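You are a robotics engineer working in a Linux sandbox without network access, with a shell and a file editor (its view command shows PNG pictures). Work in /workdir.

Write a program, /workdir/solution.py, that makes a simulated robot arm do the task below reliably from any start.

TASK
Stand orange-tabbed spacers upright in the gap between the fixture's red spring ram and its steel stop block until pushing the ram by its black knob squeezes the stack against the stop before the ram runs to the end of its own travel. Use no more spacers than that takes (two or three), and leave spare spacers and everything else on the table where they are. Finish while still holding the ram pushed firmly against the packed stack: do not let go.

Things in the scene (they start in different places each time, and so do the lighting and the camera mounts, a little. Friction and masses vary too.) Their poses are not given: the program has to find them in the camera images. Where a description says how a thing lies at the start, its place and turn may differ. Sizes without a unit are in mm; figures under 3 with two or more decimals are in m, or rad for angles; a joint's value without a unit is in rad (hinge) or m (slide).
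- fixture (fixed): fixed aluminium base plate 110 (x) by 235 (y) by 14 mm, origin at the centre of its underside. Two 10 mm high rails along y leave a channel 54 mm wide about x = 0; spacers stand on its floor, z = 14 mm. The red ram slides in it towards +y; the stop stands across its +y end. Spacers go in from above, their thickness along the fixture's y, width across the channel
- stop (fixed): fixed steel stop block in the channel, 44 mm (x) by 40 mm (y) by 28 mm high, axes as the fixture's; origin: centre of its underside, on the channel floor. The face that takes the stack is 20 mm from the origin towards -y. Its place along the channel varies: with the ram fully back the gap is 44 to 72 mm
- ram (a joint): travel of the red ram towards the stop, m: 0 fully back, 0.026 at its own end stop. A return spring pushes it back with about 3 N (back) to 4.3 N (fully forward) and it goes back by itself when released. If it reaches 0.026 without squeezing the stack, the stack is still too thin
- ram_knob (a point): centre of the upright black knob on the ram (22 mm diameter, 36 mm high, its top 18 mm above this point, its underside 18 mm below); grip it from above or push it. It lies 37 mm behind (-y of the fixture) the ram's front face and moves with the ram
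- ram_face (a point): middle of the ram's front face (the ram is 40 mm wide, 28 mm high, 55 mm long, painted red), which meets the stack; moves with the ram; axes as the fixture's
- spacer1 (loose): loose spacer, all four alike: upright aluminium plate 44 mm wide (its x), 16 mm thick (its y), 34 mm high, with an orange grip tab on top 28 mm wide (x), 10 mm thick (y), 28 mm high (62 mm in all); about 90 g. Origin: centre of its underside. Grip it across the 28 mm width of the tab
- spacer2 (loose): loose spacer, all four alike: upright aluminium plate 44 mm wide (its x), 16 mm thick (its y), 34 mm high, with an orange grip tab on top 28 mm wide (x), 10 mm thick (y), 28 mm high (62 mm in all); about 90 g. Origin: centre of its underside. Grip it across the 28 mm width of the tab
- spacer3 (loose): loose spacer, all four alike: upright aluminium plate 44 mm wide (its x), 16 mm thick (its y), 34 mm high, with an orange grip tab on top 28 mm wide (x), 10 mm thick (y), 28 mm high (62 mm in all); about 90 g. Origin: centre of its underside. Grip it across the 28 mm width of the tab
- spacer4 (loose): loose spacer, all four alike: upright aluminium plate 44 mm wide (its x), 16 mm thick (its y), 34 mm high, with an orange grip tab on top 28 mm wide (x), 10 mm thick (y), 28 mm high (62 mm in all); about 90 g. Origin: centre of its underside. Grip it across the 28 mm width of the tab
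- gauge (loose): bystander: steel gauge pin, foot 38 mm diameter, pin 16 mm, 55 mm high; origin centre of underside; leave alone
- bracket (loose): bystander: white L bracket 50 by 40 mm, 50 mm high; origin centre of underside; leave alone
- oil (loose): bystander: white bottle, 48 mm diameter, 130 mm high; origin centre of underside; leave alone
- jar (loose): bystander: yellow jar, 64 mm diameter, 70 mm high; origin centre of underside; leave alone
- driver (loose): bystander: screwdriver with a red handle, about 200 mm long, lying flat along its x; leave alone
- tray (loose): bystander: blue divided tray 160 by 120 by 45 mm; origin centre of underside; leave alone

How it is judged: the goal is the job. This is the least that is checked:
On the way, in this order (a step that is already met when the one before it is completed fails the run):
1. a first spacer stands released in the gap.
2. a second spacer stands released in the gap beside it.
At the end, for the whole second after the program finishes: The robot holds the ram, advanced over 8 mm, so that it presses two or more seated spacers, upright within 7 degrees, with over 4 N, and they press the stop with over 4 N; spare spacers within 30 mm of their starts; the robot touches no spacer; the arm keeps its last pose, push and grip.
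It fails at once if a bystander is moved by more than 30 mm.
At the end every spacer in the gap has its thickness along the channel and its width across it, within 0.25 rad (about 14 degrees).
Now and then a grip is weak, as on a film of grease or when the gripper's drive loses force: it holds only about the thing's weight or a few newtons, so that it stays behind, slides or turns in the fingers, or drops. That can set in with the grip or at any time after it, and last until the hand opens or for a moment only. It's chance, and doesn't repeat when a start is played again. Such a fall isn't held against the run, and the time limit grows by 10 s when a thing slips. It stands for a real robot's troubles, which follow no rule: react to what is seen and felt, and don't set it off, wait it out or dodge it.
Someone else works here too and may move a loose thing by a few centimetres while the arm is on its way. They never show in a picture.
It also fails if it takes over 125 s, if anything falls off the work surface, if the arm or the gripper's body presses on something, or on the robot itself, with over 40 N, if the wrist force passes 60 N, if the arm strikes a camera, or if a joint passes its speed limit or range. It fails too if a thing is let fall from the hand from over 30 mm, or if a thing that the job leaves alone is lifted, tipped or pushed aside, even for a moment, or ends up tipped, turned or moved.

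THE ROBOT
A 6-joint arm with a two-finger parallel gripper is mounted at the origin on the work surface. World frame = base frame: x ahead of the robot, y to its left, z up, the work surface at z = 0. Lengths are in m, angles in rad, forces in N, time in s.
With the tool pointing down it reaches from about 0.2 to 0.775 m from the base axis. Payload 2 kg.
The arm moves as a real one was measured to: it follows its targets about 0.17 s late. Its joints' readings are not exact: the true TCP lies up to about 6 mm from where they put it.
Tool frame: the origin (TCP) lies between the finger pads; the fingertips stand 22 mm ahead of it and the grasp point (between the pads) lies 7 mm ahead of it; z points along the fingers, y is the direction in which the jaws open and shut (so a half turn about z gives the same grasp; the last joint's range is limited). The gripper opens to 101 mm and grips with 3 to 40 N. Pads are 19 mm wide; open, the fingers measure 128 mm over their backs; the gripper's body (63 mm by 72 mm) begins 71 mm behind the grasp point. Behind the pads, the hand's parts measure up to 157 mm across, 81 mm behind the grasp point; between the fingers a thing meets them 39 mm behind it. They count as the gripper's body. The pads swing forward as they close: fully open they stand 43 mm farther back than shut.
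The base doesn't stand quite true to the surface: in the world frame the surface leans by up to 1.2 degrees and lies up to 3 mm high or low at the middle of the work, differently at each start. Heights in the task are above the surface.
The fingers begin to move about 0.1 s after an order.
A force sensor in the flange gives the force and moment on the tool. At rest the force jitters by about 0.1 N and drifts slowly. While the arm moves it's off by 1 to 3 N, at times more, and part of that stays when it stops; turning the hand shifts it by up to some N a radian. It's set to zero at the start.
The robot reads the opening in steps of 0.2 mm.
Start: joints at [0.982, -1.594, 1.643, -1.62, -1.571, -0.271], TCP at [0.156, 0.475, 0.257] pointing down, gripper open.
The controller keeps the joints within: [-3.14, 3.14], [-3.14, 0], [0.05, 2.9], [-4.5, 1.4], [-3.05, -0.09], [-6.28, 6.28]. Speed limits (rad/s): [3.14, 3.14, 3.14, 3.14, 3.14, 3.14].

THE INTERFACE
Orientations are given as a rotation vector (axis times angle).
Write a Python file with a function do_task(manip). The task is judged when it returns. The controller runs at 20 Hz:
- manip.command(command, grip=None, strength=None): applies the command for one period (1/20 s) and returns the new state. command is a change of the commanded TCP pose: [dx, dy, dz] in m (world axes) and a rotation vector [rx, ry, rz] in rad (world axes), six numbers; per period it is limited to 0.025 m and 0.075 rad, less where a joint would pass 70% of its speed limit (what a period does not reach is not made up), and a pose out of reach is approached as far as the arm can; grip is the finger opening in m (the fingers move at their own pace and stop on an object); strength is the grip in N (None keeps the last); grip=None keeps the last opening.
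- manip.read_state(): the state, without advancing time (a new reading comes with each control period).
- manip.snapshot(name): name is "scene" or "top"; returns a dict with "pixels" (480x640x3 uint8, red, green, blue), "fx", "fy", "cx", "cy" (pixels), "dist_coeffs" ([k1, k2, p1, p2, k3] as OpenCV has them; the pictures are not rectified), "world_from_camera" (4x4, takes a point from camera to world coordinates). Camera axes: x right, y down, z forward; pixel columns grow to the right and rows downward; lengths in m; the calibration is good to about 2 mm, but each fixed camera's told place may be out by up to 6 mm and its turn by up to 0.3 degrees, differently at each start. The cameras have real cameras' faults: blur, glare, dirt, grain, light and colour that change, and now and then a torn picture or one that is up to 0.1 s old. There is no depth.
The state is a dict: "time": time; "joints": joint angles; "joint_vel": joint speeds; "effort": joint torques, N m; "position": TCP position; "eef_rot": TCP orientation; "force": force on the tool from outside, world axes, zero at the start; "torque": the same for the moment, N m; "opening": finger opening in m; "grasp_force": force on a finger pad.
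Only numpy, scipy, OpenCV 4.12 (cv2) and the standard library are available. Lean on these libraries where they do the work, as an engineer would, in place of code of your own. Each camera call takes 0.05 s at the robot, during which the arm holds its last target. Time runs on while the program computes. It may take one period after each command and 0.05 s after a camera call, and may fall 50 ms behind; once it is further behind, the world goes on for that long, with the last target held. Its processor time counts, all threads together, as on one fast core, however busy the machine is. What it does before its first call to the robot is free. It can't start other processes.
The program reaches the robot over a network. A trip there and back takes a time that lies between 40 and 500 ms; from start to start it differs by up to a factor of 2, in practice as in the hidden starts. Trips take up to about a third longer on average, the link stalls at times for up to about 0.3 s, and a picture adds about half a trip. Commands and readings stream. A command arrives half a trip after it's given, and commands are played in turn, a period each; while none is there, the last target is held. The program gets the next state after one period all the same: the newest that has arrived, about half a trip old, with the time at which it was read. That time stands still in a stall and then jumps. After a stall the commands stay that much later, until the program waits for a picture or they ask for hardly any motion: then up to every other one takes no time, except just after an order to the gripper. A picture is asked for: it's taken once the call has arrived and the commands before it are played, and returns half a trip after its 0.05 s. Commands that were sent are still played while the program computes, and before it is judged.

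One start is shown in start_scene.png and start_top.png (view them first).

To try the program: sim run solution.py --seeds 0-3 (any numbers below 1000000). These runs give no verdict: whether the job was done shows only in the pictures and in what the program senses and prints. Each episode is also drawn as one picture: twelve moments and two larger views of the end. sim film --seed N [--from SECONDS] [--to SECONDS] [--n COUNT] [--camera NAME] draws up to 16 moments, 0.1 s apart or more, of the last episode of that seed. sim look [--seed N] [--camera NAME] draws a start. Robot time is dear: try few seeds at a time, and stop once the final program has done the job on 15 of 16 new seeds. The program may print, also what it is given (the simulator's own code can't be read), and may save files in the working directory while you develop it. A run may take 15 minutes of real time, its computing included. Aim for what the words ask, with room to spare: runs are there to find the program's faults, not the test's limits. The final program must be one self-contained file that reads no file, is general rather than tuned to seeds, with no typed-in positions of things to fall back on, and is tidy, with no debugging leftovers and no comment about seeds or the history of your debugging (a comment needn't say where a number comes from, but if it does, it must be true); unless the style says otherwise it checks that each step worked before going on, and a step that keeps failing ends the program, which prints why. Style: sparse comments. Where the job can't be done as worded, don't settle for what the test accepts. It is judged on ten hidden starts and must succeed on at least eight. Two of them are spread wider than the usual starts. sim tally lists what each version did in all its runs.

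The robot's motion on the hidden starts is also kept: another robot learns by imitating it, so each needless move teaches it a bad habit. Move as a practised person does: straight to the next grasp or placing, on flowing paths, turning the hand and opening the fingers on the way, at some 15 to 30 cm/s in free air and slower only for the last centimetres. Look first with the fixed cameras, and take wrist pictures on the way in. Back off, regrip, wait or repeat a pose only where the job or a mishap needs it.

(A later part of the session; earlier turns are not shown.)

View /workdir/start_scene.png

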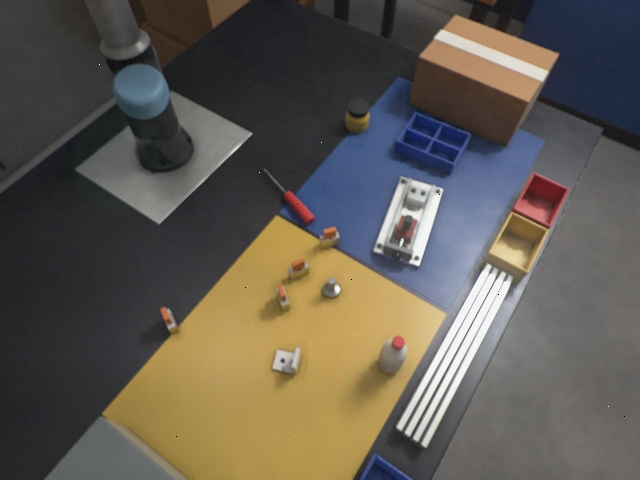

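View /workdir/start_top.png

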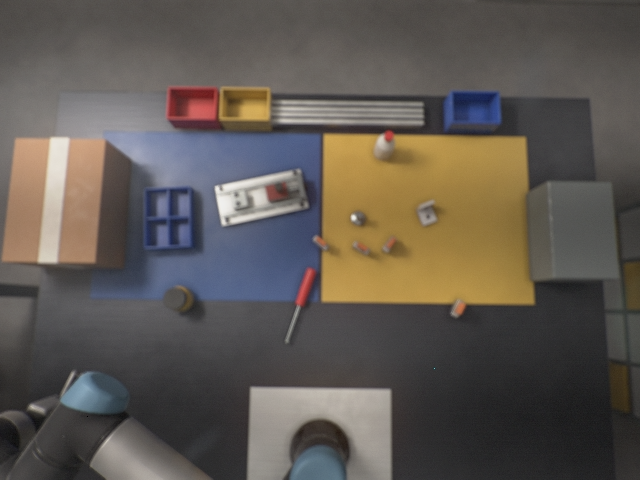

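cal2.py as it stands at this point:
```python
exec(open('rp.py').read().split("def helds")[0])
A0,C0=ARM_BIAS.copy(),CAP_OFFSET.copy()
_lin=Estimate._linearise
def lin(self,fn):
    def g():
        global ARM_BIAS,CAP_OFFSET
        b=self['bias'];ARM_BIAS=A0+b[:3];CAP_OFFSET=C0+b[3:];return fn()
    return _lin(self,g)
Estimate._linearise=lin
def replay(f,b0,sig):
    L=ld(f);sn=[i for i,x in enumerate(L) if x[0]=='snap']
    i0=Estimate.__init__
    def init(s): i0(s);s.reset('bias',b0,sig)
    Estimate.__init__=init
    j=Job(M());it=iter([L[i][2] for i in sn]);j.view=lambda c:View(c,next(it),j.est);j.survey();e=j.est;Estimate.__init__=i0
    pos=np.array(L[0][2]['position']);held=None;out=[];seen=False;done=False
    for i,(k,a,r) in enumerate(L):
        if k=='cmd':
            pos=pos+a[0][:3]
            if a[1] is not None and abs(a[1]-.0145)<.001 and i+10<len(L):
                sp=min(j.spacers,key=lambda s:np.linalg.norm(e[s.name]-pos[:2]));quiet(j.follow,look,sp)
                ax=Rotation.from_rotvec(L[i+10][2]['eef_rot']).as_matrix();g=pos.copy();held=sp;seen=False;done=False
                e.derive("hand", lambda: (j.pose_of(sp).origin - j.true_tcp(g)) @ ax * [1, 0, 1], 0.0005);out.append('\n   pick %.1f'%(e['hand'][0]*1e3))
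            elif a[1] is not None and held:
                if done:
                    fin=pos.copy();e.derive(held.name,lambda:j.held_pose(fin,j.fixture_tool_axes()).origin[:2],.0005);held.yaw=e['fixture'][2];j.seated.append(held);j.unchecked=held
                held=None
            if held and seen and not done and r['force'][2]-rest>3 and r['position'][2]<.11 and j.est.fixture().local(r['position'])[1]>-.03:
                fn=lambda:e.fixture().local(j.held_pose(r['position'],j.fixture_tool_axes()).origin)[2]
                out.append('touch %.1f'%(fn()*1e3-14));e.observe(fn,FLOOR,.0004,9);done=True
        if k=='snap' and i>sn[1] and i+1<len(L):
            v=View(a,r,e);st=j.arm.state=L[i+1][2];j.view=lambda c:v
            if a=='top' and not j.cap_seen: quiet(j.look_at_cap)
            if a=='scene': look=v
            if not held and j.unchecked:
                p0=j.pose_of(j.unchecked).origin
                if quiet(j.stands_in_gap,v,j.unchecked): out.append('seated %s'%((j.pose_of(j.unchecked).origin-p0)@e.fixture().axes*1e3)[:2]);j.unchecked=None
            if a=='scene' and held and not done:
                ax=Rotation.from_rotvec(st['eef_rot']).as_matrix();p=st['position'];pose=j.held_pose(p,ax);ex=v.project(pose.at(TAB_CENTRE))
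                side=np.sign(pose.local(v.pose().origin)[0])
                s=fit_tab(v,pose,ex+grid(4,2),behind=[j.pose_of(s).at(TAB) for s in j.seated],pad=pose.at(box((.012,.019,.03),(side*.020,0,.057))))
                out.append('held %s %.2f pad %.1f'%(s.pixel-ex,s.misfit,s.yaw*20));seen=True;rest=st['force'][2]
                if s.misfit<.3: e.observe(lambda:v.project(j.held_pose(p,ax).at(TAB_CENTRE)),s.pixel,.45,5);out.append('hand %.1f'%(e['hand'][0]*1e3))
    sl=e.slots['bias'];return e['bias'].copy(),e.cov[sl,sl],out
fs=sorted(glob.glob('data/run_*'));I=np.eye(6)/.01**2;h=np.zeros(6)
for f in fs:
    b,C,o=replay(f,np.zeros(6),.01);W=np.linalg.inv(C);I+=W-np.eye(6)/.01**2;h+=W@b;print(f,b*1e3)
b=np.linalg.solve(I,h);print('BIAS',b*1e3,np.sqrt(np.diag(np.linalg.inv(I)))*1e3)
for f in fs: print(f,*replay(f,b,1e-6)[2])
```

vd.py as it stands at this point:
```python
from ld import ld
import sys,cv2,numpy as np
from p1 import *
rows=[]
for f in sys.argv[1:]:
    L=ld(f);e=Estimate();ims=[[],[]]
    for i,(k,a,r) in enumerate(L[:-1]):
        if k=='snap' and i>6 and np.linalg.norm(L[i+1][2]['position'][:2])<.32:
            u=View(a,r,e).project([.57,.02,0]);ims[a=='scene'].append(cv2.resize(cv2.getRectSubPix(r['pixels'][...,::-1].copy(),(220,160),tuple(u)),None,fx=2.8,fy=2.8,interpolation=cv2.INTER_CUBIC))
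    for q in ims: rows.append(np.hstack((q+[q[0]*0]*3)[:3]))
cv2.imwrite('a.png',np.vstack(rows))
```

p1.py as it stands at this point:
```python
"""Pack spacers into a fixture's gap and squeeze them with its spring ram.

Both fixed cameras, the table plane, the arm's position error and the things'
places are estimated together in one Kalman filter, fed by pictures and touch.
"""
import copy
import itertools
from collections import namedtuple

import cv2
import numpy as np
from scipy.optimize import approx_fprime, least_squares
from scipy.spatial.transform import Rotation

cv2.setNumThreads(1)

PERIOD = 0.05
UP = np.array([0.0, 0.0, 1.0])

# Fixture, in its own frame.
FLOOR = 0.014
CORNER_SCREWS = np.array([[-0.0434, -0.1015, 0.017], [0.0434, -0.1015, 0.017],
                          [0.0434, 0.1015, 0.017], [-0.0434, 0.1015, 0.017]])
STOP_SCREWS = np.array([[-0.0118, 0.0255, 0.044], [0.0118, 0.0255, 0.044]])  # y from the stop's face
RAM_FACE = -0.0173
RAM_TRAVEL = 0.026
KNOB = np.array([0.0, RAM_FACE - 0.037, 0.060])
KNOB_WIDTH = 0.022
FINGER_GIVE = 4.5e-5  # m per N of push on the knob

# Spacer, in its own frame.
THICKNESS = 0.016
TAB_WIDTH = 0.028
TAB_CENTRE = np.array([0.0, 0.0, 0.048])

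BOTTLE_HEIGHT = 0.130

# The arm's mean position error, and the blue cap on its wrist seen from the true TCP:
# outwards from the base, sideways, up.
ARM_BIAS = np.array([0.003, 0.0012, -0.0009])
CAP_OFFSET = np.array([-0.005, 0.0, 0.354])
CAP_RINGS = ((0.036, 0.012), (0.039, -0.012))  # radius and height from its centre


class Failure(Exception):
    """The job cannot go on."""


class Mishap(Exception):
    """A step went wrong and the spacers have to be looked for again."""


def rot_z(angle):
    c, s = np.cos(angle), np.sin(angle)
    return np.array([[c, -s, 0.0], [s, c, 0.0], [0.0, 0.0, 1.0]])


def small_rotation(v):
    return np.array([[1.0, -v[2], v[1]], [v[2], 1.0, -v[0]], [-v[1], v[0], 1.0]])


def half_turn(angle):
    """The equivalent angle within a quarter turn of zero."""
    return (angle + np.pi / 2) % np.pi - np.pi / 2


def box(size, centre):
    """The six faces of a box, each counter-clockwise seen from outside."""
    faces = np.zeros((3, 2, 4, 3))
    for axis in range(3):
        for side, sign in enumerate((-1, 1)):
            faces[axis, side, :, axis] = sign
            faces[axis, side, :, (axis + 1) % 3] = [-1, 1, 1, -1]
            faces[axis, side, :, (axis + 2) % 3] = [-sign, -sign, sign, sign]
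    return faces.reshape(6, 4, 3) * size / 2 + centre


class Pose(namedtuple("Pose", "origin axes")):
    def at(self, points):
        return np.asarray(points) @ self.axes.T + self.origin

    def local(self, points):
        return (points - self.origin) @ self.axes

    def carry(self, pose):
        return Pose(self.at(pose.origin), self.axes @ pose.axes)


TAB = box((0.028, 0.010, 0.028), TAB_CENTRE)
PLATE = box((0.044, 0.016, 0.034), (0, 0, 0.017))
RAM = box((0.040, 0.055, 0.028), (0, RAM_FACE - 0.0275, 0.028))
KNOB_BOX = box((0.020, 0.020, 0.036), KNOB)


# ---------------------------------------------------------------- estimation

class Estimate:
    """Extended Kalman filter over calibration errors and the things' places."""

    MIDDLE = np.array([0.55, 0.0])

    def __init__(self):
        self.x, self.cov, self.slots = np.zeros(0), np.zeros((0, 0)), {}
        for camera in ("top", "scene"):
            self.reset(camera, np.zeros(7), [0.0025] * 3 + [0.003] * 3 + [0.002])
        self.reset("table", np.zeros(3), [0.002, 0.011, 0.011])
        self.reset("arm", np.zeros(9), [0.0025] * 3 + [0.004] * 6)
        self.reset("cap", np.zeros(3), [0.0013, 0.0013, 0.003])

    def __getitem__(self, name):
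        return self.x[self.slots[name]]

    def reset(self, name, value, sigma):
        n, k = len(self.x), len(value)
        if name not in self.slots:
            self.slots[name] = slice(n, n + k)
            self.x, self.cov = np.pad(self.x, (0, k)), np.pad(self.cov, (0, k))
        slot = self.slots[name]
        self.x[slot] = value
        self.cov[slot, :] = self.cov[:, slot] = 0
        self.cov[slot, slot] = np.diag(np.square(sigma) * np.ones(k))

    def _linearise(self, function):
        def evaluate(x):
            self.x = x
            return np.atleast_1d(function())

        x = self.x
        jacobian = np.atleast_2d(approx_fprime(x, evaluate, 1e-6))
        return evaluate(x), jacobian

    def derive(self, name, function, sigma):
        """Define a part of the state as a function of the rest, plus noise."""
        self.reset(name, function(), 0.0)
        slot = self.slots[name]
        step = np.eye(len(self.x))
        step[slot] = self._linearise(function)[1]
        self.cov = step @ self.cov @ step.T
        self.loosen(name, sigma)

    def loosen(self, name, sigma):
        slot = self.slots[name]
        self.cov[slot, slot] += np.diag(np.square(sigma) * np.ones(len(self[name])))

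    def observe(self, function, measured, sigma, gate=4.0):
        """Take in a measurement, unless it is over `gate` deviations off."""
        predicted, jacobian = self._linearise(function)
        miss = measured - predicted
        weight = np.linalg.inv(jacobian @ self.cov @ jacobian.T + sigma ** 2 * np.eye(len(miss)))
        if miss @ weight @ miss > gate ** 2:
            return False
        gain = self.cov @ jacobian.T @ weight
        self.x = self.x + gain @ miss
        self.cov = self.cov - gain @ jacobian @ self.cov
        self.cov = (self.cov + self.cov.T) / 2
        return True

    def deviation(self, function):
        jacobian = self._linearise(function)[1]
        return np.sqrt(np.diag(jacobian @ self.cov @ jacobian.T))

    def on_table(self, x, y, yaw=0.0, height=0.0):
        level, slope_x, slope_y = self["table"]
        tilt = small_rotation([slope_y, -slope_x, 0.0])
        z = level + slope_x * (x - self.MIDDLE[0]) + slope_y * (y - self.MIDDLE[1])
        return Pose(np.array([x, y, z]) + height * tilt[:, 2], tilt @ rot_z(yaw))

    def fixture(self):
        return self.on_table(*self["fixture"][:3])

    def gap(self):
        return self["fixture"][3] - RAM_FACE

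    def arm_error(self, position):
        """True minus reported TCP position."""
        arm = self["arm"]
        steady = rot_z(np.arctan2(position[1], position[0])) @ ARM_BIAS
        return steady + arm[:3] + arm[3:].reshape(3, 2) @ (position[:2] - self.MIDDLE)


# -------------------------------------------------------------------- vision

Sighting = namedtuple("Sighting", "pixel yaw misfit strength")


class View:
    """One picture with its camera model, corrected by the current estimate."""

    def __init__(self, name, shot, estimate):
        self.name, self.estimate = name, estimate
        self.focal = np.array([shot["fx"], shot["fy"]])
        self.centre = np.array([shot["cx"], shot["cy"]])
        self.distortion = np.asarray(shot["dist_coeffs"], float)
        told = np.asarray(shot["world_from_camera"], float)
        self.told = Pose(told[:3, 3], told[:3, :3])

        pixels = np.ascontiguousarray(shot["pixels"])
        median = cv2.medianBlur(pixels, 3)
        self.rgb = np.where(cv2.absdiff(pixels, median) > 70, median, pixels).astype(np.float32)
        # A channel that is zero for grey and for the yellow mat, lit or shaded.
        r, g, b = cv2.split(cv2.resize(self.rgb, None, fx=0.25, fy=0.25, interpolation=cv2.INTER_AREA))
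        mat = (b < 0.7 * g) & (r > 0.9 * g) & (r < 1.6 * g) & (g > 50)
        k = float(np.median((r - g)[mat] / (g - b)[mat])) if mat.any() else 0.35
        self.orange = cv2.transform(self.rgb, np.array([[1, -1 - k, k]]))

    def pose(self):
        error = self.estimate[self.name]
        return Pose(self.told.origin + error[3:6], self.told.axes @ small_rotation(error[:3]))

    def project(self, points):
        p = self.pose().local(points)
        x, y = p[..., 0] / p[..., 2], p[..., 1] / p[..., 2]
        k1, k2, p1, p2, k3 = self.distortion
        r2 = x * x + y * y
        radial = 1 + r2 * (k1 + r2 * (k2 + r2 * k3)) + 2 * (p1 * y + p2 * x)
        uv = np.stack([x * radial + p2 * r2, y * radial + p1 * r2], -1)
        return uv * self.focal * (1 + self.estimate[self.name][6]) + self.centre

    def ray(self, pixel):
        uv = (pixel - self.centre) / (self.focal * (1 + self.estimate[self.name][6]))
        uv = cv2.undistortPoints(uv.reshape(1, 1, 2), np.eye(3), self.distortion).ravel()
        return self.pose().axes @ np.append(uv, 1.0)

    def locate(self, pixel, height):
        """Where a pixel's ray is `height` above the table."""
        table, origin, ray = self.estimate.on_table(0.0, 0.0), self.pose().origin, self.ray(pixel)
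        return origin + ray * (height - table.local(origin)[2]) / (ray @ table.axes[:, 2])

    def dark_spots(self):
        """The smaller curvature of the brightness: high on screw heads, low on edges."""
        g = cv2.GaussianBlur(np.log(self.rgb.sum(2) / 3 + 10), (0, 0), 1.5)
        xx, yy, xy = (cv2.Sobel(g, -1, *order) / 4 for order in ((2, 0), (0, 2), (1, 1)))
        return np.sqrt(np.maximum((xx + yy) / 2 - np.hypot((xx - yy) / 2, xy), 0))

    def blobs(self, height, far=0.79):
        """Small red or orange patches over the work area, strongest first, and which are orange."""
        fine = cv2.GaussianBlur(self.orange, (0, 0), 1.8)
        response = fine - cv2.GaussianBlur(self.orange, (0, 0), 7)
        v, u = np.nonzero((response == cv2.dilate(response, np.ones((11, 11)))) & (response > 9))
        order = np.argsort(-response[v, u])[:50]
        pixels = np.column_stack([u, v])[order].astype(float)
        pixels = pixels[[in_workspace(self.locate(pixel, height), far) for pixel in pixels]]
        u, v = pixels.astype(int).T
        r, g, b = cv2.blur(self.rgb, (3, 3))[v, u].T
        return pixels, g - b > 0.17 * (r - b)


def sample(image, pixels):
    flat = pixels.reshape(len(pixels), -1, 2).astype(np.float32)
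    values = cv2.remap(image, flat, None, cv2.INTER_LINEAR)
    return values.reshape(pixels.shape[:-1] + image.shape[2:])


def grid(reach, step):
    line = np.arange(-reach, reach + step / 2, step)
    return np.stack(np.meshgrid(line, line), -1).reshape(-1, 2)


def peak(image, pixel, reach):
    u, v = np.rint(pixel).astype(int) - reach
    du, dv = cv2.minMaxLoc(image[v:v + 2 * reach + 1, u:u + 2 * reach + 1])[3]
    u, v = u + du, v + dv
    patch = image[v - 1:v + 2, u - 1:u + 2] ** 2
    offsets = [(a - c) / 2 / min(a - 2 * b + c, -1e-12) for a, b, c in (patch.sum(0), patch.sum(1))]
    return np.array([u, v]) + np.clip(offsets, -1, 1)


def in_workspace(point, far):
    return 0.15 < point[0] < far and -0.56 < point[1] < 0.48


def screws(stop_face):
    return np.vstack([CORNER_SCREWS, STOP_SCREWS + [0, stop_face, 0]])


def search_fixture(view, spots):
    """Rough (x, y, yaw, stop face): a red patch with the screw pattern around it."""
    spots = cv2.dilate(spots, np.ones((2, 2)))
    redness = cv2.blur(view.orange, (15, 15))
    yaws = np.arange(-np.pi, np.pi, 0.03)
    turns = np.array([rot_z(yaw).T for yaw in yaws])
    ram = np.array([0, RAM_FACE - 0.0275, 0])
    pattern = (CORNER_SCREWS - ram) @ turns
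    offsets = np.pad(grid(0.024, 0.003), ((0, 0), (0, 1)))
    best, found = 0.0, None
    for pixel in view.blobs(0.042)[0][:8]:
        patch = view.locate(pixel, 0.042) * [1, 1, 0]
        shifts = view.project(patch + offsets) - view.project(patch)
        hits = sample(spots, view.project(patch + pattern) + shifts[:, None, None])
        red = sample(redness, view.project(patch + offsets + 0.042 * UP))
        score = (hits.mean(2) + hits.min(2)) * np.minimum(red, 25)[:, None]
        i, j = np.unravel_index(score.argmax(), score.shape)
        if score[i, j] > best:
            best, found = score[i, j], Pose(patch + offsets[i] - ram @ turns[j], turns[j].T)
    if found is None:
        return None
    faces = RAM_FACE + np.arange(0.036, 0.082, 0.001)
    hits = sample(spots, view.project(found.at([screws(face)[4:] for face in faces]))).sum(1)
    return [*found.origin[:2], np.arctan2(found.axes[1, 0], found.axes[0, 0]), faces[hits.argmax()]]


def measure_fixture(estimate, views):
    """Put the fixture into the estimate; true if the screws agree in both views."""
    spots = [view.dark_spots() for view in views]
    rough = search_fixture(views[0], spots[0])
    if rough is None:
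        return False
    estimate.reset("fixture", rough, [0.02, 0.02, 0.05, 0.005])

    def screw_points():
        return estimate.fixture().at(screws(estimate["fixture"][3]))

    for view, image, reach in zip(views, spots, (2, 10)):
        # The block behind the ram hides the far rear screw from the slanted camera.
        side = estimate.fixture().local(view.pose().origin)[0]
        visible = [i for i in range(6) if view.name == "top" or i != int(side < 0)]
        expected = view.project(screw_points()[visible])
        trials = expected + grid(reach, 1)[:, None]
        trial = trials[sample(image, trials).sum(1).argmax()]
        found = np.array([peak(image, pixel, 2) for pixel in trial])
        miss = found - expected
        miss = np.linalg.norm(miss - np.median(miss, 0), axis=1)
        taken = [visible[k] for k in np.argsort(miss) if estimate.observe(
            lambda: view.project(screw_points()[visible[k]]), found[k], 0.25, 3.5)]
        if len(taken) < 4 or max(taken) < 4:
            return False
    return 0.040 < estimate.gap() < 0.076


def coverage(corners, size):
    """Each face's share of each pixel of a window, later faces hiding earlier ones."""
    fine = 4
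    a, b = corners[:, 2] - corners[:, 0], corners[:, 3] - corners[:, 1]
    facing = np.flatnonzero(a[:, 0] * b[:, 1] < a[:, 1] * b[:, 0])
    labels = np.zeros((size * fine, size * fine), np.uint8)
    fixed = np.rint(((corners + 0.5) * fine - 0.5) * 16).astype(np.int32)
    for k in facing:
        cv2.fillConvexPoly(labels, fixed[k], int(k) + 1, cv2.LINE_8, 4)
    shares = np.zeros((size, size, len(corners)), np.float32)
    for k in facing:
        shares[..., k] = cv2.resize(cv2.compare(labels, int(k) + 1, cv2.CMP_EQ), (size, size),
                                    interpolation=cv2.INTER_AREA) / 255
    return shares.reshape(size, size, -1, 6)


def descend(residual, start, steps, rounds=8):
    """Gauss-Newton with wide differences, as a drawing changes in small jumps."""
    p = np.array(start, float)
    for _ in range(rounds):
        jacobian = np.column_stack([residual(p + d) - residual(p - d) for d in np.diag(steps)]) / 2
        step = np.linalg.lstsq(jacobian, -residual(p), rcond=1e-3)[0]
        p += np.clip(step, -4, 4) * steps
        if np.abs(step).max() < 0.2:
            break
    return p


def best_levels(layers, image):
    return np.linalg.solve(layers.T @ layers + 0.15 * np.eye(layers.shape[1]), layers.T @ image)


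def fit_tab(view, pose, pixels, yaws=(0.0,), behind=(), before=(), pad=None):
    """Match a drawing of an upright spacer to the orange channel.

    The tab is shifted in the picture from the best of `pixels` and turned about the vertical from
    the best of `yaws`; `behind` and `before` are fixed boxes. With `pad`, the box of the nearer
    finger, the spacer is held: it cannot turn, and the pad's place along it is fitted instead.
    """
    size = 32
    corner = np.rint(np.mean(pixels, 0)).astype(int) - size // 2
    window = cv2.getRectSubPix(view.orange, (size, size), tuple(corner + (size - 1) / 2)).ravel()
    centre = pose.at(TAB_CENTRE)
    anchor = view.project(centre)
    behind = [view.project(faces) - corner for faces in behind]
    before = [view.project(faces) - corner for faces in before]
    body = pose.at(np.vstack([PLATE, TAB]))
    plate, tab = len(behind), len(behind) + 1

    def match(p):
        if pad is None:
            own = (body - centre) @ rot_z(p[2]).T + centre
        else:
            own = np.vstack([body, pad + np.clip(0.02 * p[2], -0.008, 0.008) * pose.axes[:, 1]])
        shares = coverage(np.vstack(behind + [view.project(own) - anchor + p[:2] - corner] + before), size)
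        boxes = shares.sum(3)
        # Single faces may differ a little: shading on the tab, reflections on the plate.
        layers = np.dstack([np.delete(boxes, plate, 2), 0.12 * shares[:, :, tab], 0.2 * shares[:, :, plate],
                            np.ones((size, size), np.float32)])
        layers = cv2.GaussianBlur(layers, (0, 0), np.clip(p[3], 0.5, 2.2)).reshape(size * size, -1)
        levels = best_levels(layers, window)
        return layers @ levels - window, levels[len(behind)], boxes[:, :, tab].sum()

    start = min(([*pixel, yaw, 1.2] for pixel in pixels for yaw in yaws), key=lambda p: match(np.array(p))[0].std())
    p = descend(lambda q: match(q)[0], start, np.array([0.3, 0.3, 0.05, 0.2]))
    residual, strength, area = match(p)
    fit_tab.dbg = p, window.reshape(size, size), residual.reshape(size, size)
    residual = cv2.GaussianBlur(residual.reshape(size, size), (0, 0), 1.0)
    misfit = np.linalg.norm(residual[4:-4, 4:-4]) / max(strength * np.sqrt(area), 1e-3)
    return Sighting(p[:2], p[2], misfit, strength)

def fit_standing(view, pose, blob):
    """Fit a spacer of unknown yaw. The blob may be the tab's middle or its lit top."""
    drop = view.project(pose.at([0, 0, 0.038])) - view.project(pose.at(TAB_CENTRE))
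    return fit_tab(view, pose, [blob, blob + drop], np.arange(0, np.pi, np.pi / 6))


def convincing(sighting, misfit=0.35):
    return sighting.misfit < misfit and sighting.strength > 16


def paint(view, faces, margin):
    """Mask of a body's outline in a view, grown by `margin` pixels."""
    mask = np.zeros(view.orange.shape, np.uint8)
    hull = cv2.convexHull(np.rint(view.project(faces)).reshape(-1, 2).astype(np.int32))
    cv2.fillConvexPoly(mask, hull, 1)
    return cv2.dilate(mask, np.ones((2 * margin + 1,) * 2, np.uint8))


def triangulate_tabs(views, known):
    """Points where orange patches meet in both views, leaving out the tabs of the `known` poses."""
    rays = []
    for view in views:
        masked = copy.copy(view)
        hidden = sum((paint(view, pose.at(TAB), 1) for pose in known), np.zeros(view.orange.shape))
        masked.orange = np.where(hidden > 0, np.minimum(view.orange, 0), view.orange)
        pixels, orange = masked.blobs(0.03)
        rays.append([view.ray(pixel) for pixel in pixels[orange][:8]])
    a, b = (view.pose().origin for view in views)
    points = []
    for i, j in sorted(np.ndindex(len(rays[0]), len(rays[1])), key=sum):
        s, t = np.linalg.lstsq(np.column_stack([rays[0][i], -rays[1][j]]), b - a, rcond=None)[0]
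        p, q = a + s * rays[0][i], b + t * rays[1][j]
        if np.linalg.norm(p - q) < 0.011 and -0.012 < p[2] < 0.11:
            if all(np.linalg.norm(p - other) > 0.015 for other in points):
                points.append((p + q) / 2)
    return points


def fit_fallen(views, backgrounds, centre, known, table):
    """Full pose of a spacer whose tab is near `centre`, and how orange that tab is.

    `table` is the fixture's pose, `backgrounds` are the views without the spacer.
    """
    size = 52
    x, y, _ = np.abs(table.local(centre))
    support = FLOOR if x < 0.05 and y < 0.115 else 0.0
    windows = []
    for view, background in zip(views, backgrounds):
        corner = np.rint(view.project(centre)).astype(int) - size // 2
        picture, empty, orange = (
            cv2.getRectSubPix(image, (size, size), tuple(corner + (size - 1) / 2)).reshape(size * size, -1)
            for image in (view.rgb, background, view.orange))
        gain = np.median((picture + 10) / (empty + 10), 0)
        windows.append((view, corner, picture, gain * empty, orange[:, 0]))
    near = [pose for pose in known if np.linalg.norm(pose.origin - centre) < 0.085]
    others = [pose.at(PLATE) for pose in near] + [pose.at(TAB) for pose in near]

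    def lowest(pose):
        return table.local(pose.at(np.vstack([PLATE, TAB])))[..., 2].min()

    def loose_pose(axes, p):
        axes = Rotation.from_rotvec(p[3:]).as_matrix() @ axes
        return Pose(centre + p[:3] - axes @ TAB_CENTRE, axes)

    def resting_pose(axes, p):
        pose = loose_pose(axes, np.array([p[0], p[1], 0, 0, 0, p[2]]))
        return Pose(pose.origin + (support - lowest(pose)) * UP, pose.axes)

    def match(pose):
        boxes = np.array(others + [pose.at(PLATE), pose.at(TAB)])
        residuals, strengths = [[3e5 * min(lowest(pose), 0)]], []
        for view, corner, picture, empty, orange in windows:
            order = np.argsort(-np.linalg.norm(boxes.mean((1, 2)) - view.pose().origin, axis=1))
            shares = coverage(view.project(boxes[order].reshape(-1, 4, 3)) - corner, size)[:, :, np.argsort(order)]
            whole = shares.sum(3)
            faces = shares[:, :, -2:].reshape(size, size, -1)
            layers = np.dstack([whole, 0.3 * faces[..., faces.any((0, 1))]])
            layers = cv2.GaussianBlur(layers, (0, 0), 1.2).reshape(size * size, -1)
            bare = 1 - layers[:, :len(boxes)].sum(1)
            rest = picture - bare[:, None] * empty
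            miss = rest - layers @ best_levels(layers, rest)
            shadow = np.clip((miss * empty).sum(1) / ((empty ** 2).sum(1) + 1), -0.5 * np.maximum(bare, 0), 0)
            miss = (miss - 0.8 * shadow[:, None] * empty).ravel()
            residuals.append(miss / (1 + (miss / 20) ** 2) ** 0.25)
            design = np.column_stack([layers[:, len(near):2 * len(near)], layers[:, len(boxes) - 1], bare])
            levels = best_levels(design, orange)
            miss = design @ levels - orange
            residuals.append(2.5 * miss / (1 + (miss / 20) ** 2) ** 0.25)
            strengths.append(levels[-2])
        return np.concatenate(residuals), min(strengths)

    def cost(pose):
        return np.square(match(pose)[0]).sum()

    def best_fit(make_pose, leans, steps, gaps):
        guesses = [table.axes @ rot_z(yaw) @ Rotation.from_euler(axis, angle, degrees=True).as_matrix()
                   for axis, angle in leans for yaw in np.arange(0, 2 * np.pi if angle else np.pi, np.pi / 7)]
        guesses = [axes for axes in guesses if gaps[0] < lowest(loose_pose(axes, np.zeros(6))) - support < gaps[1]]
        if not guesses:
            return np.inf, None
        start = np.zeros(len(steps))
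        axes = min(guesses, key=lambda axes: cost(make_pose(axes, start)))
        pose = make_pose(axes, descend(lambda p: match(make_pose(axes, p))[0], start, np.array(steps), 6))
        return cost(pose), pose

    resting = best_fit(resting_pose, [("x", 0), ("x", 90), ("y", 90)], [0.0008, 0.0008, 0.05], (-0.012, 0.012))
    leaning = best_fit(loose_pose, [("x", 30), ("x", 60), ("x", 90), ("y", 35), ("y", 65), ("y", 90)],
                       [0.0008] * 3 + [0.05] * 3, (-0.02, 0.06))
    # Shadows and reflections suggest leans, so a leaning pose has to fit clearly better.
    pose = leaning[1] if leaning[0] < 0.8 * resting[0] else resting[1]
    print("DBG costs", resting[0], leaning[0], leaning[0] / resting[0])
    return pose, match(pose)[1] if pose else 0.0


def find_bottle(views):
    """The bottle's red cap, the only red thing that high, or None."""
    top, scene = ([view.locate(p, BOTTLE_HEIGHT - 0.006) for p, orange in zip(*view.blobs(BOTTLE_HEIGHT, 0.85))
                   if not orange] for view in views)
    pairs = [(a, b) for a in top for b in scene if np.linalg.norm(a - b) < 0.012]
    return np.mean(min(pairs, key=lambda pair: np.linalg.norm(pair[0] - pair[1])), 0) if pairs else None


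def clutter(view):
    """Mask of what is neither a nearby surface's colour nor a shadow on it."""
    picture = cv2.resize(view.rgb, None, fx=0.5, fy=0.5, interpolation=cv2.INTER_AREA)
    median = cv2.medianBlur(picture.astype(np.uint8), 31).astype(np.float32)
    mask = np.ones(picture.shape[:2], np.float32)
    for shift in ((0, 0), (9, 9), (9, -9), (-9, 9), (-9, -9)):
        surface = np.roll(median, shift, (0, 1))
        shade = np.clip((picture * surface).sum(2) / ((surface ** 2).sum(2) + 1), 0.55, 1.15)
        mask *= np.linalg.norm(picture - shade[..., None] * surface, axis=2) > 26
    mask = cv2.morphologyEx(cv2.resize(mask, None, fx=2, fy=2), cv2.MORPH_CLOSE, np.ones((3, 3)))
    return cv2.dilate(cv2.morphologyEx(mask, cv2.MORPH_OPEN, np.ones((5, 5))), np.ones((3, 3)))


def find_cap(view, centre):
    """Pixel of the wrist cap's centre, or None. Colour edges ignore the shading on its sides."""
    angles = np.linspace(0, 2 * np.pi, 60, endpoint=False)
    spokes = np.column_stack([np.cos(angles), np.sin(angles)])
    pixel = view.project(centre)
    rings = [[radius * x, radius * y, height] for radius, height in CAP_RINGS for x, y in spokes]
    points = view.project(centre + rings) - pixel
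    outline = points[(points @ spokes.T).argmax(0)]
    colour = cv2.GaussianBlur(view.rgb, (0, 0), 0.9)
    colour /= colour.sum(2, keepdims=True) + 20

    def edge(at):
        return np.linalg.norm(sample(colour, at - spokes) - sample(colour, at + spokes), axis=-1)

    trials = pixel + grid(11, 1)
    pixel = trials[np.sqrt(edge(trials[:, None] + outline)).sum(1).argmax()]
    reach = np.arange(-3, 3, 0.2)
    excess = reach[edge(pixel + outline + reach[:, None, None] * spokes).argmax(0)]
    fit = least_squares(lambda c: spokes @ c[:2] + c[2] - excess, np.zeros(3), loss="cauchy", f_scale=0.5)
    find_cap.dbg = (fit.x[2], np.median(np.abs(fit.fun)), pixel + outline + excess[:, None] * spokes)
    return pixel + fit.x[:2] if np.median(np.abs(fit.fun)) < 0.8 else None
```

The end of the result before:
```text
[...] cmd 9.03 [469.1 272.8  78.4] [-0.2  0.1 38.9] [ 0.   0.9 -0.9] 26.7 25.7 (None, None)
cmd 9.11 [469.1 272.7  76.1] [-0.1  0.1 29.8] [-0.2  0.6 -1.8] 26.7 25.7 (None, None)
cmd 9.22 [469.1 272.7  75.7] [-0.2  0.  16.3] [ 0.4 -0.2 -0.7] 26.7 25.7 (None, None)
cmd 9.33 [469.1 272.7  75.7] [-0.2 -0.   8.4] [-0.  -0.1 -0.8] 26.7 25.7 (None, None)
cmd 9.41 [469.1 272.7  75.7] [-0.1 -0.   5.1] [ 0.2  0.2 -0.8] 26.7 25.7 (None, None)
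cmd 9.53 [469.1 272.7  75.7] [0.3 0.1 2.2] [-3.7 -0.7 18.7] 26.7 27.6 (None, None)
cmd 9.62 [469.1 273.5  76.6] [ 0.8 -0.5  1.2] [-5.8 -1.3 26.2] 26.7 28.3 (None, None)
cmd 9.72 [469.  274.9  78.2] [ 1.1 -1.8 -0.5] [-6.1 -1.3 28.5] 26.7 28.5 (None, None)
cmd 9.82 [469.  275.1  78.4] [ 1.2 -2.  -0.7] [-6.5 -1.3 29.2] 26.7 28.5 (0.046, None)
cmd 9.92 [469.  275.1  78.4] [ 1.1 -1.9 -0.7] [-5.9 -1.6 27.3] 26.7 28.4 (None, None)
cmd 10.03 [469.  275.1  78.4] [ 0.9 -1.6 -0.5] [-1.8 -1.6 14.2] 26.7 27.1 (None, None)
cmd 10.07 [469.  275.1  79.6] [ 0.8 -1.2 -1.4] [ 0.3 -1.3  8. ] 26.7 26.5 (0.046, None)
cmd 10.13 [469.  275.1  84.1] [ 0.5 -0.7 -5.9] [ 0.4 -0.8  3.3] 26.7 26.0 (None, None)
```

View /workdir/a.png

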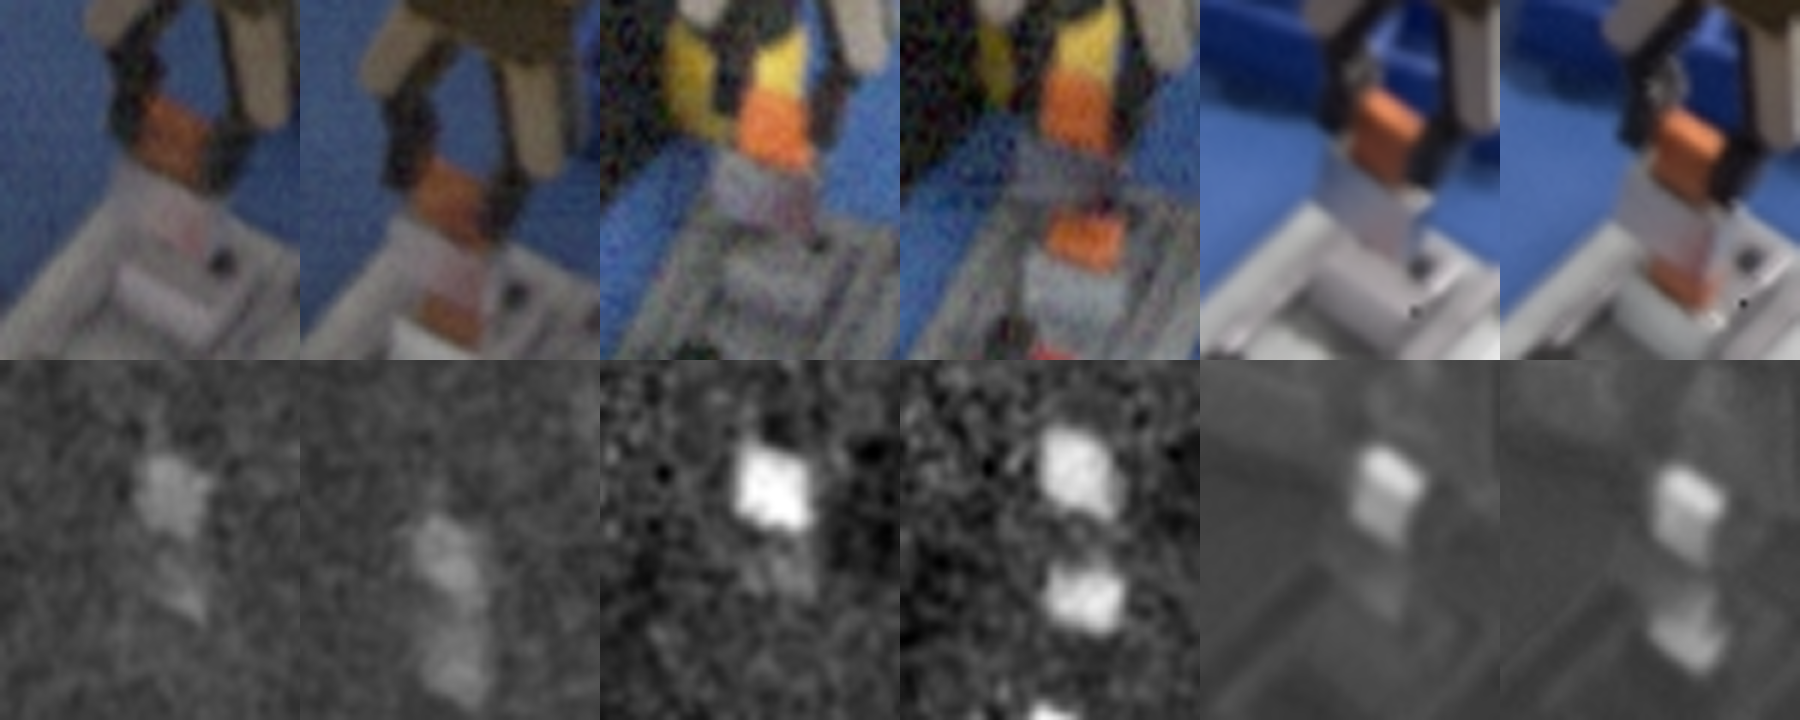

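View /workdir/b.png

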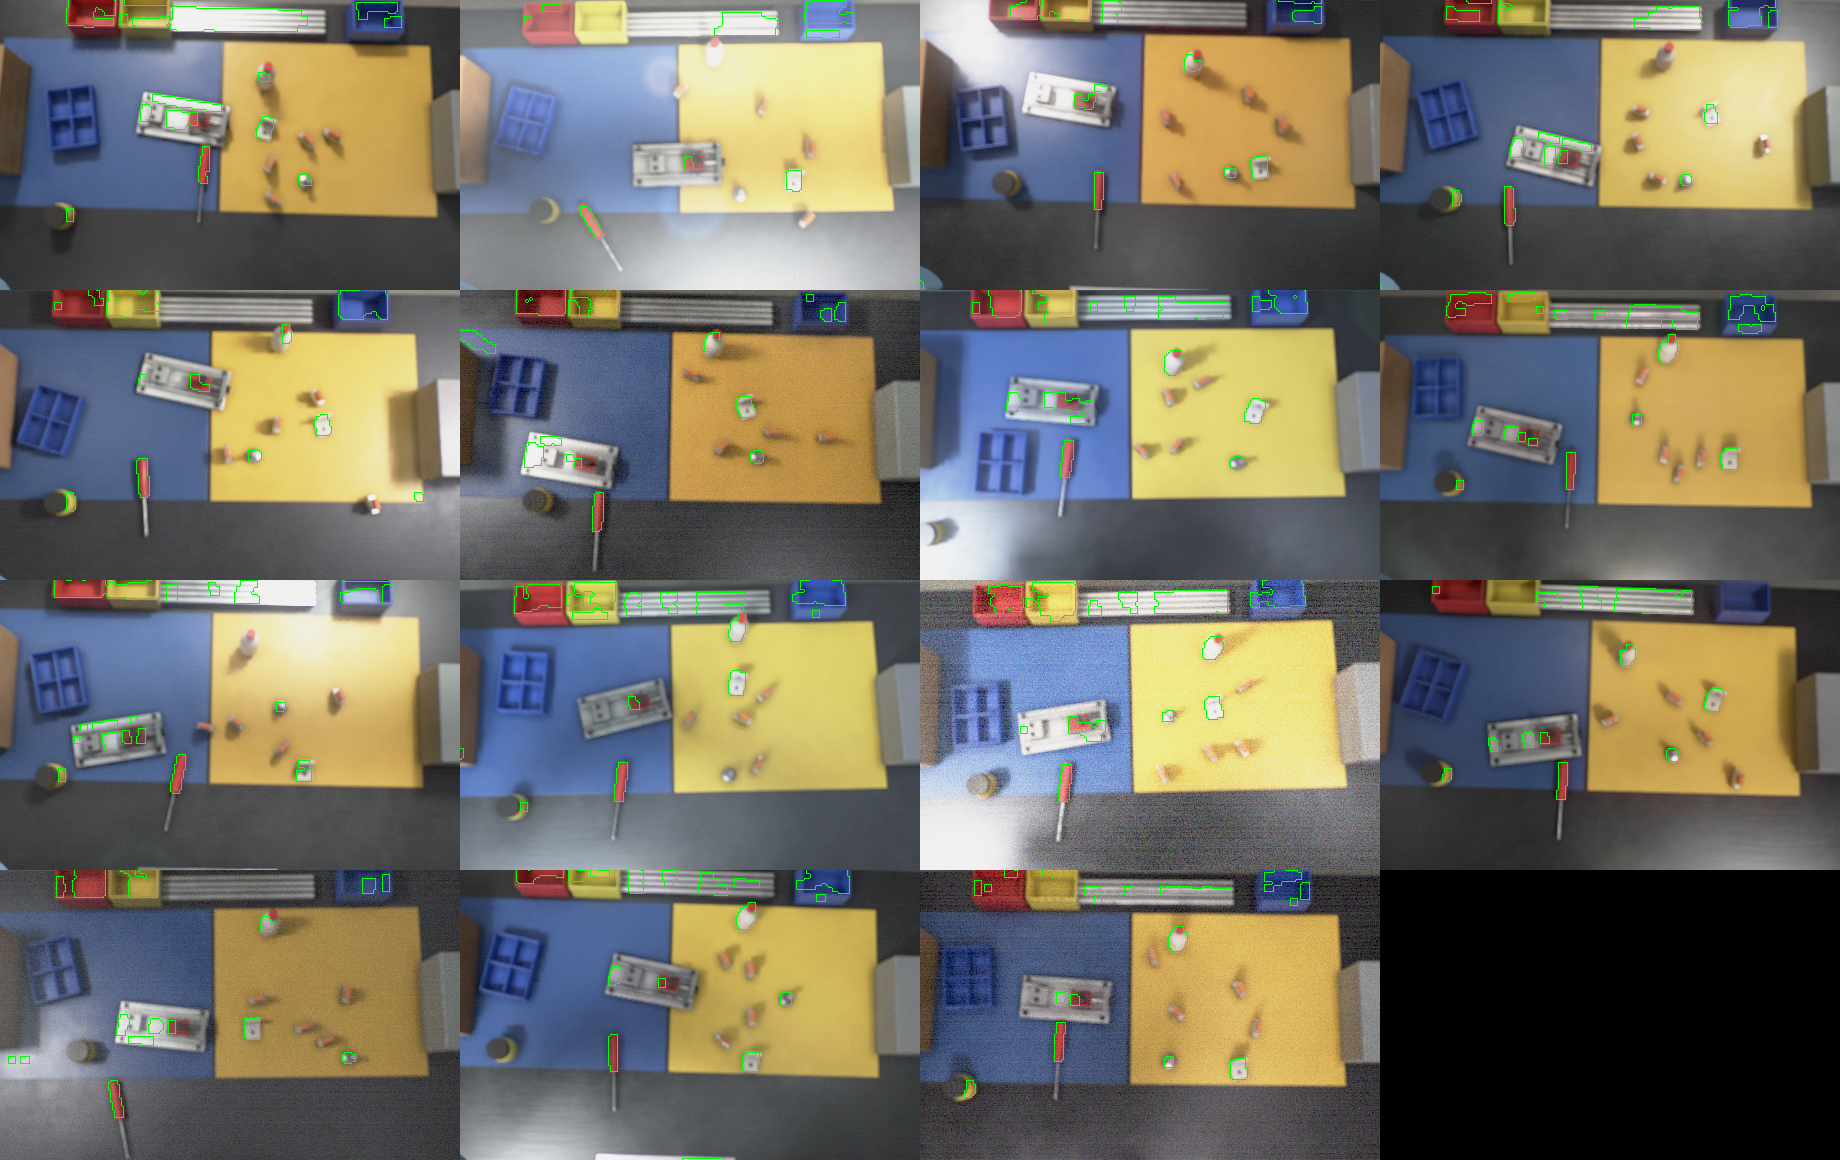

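```bash
cd /workdir; sed -i 's/0.0255, 0.044/0.025, 0.044/g; s/^RAM_FACE = .*/RAM_FACE = -0.0175/' p1.py
python3 - <<'E'
s=open('cal2.py').read()
s=s.replace("C0+b[3:]","C0+b[3:6]").replace("eye(6)","eye(8)").replace("zeros(6)","zeros(8)")
s=s.replace("v.project(j.held_pose(p,ax).at(TAB_CENTRE)),s.pixel","v.project(j.held_pose(p,ax).at(TAB_CENTRE+[side*e['bias'][6],np.sign(pose.local(v.pose().origin)[1])*e['bias'][7],0])),s.pixel")
s=s.replace("pad=pose.at(box((.012,.019,.03),(side*.020,0,.057))))","pad=pose.at(box((.012,.019,.03),(side*.020,-e['hand'][0],.057))))")
s=s.replace("            if held and seen and not done and r['force']","""            if held and i>gi+25 and r['grasp_force']<9 and not dip: dip=True;e.loosen('hand',[.002,0,.006]);out.append('DIP')
            if a[2]==7: ki=i
            if a[2]==35 and i-ki<60:
                q=L[i-3][2];w=next(L[n][2] for n in range(i,0,-1) if L[n][0]=='cmd' and np.abs(L[n][1][0]).max()==0 and n<i-2 and np.abs(L[n-1][1][0]).max()==0)
                sg=np.sign((w['force']-L[ki+4][2]['force'])@e.fixture().axes[:,0]);pk=w['position']+sg*max(w['opening']-.0208,0)/2*e.fixture().axes[:,0]
                fn=lambda:e.fixture().local(j.true_tcp(pk))[0];out.append('knob %.1f'%(fn()*1e3));e.observe(fn,0,.0005,9)
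            if held and seen and not done and r['force']""")
s=s.replace("held=sp;seen=False","held=sp;gi=i;dip=False;seen=False").replace("held=None;out=[]","ki=-999;held=None;out=[]")
s=s.replace("if quiet(j.stands_in_gap,v,j.unchecked):","if quiet(j.stands_in_gap,v,j.unchecked):").replace("fs=sorted(glob.glob('data/run_*'))","fs=[f for f in sorted(glob.glob('data/run_*')) if '3846171' not in f]+glob.glob('keep/*')")
s=s.replace("for f in fs:\n    b,C,o","import sys\nif sys.argv[1:]:\n    exec(__import__('re').search(r'def fit_tab.*?(?=def fit_standing)',open('p1.py').read(),16).group(0).replace('np.clip(0.02 * p[2], -0.008, 0.008)','0'))\nfor f in fs:\n    b,C,o")
open('cal2.py','w').write(s)
E
python3 cal2.py > o1 & python3 cal2.py 1 >o2; wait; cat o1; grep -v "^data/run.*\[" o2
```

```text
data/run_3296910.pkl [ 1.61  0.64 -0.2  -2.17 -0.26 -0.45 -1.87  0.78]
data/run_3443323.pkl [ 3.87  1.91 -0.4  -1.21 -1.26 -0.36 -2.18  1.07]
data/run_3478180.pkl [ 1.63 -5.15 -0.02 -1.05  5.47 -0.24 -2.53  0.37]
data/run_3513030.pkl [ 2.39 -0.18 -0.7  -1.05  2.61 -0.5  -1.29  1.05]
data/run_3545896.pkl [ 0.55  0.72 -0.03 -1.73 -1.4  -0.24 -0.22  0.13]
data/run_3596737.pkl [-1.09 -0.81 -0.2  -0.52  0.57 -0.26 -1.72 -1.21]
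data/run_3640984.pkl [ 2.59  2.88 -0.1  -0.29  0.91  0.   -1.17  2.56]
data/run_3644467.pkl [ 0.02  2.66 -0.7  -2.28  1.56 -0.57 -0.23  1.77]
data/run_3986586.pkl [ 1.35 -1.56 -0.07 -0.84  2.29 -0.3  -3.85 -1.34]
keep/run_3478180.pkl [-0.38 -0.34  0.09  0.57  0.76  0.08 -1.86 -0.2 ]
keep/run_3846171.pkl [ 5.03 -6.04 -1.11 -3.    2.24 -0.7   3.72 -3.52]
BIAS [ 0.94  0.22 -0.87 -0.64  0.3  -0.9  -1.73  0.4 ] [0.82 0.89 7.98 1.73 0.95 7.86 0.32 0.45]
data/run_3296910.pkl 
   pick 0.4 held [-0.63  0.47] 0.12 pad 0.6 hand 0.2 touch 2.3 seated [0.14 0.32] 
   pick 1.2 held [-0.93 -0.06] 0.11 pad 1.6 hand 1.1 touch 0.7 seated [ 0.44 -0.2 ] 
   pick 1.1 held [-0.75 -0.11] 0.11 pad 2.5 hand 1.1 touch 0.1 knob -0.2
data/run_3443323.pkl 
   pick 0.5 held [-0.6  -0.43] 0.12 pad -3.5 hand 0.6 touch 1.6 seated [-0.31  0.83] 
   pick 0.8 held [-1.15 -0.4 ] 0.12 pad -2.3 hand 0.6 touch 1.2 seated [0.2  0.58] 
   pick 0.5 held [-0.87 -0.85] 0.10 pad 0.6 hand 0.7 touch -0.1 knob -0.2
data/run_3478180.pkl 
   pick 0.5 held [-0.54 -0.31] 0.09 pad 2.8 hand 0.6 touch 0.4 seated [0.41 0.11] 
   pick 0.4 held [-0.39 -0.3 ] 0.10 pad 1.6 hand 0.7 touch -0.8 knob -1.0 
   pick 1.1 held [-1.58  0.42] 0.10 pad 4.7 hand 0.2 touch -0.6 knob -0.4
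data/run_3513030.pkl 
   pick -3.4 held [-0.53  0.1 ] 0.09 pad 1.9 hand -3.6 touch -0.2 seated [ 0.1  -0.13] 
   pick 3.9 held [-0.93  0.3 ] 0.15 pad 4.4 hand 3.5 touch -1.9
data/run_3545896.pkl 
   pick -3.0 held [-0.06  0.88] 0.19 pad -10.0 hand -3.6 touch -0.3 seated [-0.14  0.05] 
   pick -3.9 held [ 0.1  -1.14] 0.18 pad -6.2 hand -3.1 touch 0.3
data/run_3596737.pkl 
   pick -3.2 held [-0.36 -1.25] 0.14 pad -0.1 hand -3.0 touch -0.6 seated [-0.34 -0.29] 
   pick -0.1 held [-0.89 -0.76] 0.15 pad 1.5 hand -0.2 touch -0.7
data/run_3640984.pkl 
   pick 1.0 DIP held [-1.74  1.9 ] 0.15 pad 10.8 hand -0.5 touch 0.2 seated [-0.41  1.42] 
   pick 0.2 held [-0.75 -0.06] 0.16 pad 3.8 hand 0.2 touch -0.1 knob 0.7 seated [-0.42  1.07] 
   pick -0.1 held [-0.86 -0.32] 0.12 pad 6.7 hand 0.1 touch 0.0 knob 0.2
data/run_3644467.pkl 
   pick -4.1 held [-0.28  0.88] 0.14 pad 11.9 hand -5.0 touch 0.2 seated [-0.9   0.29] 
   pick 2.5 held [-0.55  0.23] 0.13 pad 0.4 hand 2.4 touch -0.0 seated [-0.21  0.6 ]
data/run_3986586.pkl 
   pick 1.1 
   pick 1.1 held [-1.25 -0.45] 0.19 pad 1.4 hand 0.6 touch 0.8 seated [0.38 0.81] 
   pick 0.9 DIP held [-0.38 -0.6 ] 0.26 pad 7.9 hand 1.5 touch 6.7 seated [-0.04  0.76] 
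   pick 0.6 held [-0.79  0.28] 0.16 pad 1.4 hand 0.3 touch -0.1 knob -1.1
keep/run_3478180.pkl 
   pick 1.7 held [ 0.48 -1.15] 0.13 pad 0.0 hand 2.3 held [ 0.43 -0.77] 0.11 pad 0.0 hand 1.6 held [0.57 0.35] 0.07 pad -12.1 hand 1.6 held [0.72 0.04] 0.08 pad 10.4 hand 1.7 
   pick 0.3 
   pick 3.3
keep/run_3846171.pkl 
   pick -5.3 held [-0.12 -0.85] 0.08 pad 6.4 hand -4.2 held [ 0.19 -2.64] 0.09 pad 0.0 hand -6.4 held [-0.65  0.81] 0.17 pad -11.4 hand -5.9 held [0.76 0.3 ] 0.11 pad 5.0 hand -6.0 
   pick 3.9 
   pick 3.2
keep/run_3478180.pkl [-0.4  -0.37  0.09  0.57  0.81  0.08 -1.91 -0.24]
keep/run_3846171.pkl [ 4.99 -6.02 -1.11 -2.99  2.19 -0.7   3.59 -3.54]
BIAS [ 1.12  0.23 -0.81 -0.66  0.26 -0.99 -1.44  0.69] [0.82 0.89 7.98 1.73 0.95 7.86 0.33 0.46]
data/run_3296910.pkl 
   pick 0.2 held [-0.72  0.39] 0.12 pad 0.0 hand 0.0 touch 2.5 seated [0.2  0.31] 
   pick 1.2 held [-0.89  0.17] 0.11 pad 0.0 hand 1.0 touch 0.7 seated [ 0.42 -0.3 ] 
   pick 1.1 held [-0.64  0.07] 0.12 pad 0.0 hand 1.1 touch 0.1 knob -0.2
data/run_3443323.pkl 
   pick 0.4 held [-0.73 -0.54] 0.12 pad 0.0 hand 0.4 touch 1.9 seated [-0.01  0.66] 
   pick 0.7 held [-1.1  -0.31] 0.13 pad 0.0 hand 0.5 touch 1.2 seated [0.34 0.5 ] 
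   pick 0.5 held [-0.76 -0.69] 0.10 pad 0.0 hand 0.8 touch -0.0 knob -0.3
data/run_3478180.pkl 
   pick 0.5 held [-0.25 -0.18] 0.11 pad 0.0 hand 0.8 touch 0.5 seated [ 0.25 -0.16] 
   pick 0.5 held [-0.33 -0.24] 0.11 pad 0.0 hand 0.8 touch -0.7 knob -0.9 
   pick 1.3 held [-1.38  0.73] 0.13 pad 0.0 hand 0.4 touch -0.7 knob -0.3
data/run_3513030.pkl 
   pick -3.4 held [-0.37  0.28] 0.09 pad 0.0 hand -3.6 touch -0.2 seated [ 0.08 -0.27] 
   pick 3.9 held [-0.67  0.56] 0.16 pad 0.0 hand 3.7 touch -2.1
data/run_3545896.pkl 
   pick -3.2 held [-0.38  0.62] 0.19 pad 0.0 hand -3.5 touch -0.1 seated [ 0.13 -0.08] 
   pick -3.7 held [-0.22 -1.13] 0.18 pad 0.0 hand -2.8 touch 0.4
data/run_3596737.pkl 
   pick -3.2 held [-0.36 -1.2 ] 0.14 pad 0.0 hand -3.0 touch -0.5 seated [-0.29 -0.39] 
   pick -0.1 held [-0.72 -0.73] 0.16 pad 0.0 hand 0.0 touch -0.5
data/run_3640984.pkl 
   pick 1.0 DIP held [-1.42  2.  ] 0.18 pad 0.0 hand -0.1 touch 0.1 seated [-0.57  1.09] 
   pick 0.3 held [-0.74  0.06] 0.16 pad 0.0 hand 0.2 touch -0.1 knob 0.9 seated [-0.48  0.99] 
   pick -0.0 held [-0.67 -0.1 ] 0.13 pad 0.0 hand 0.1 touch -0.0 knob 0.2
data/run_3644467.pkl 
   pick -4.2 held [-0.25  0.88] 0.14 pad 0.0 hand -5.0 touch 0.2 seated [-0.89  0.26] 
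   pick 2.5 held [-0.58  0.27] 0.13 pad 0.0 hand 2.4 touch 0.0 seated [-0.14  0.53]
data/run_3986586.pkl 
   pick 1.2 
   pick 1.2 held [-1.15 -0.41] 0.20 pad 0.0 hand 0.7 touch 1.0 seated [0.36 0.66] 
   pick 0.9 DIP held [ 0.29 -0.44] 0.30 pad 0.0 hand 2.6 touch 6.2 seated [-0.22  0.29] 
   pick 0.9 held [-0.87  0.36] 0.17 pad 0.0 hand 0.5 touch -0.1 knob -0.8
keep/run_3478180.pkl 
   pick 1.7 held [ 0.71 -1.26] 0.13 pad 0.0 hand 2.1 held [ 0.4  -0.45] 0.11 pad 0.0 hand 1.6 held [0.46 0.3 ] 0.07 pad 0.0 hand 1.5 held [0.53 0.03] 0.08 pad 0.0 hand 1.7 
   pick -0.1 
   pick 3.0
keep/run_3846171.pkl 
   pick -5.4 held [-0.15 -0.89] 0.08 pad 0.0 hand -4.2 held [ 0.03 -2.39] 0.09 pad 0.0 hand -6.3 held [-0.46  0.9 ] 0.17 pad 0.0 hand -6.0 held [0.5  0.27] 0.11 pad 0.0 hand -5.9 
   pick 3.8 
   pick 3.1
```

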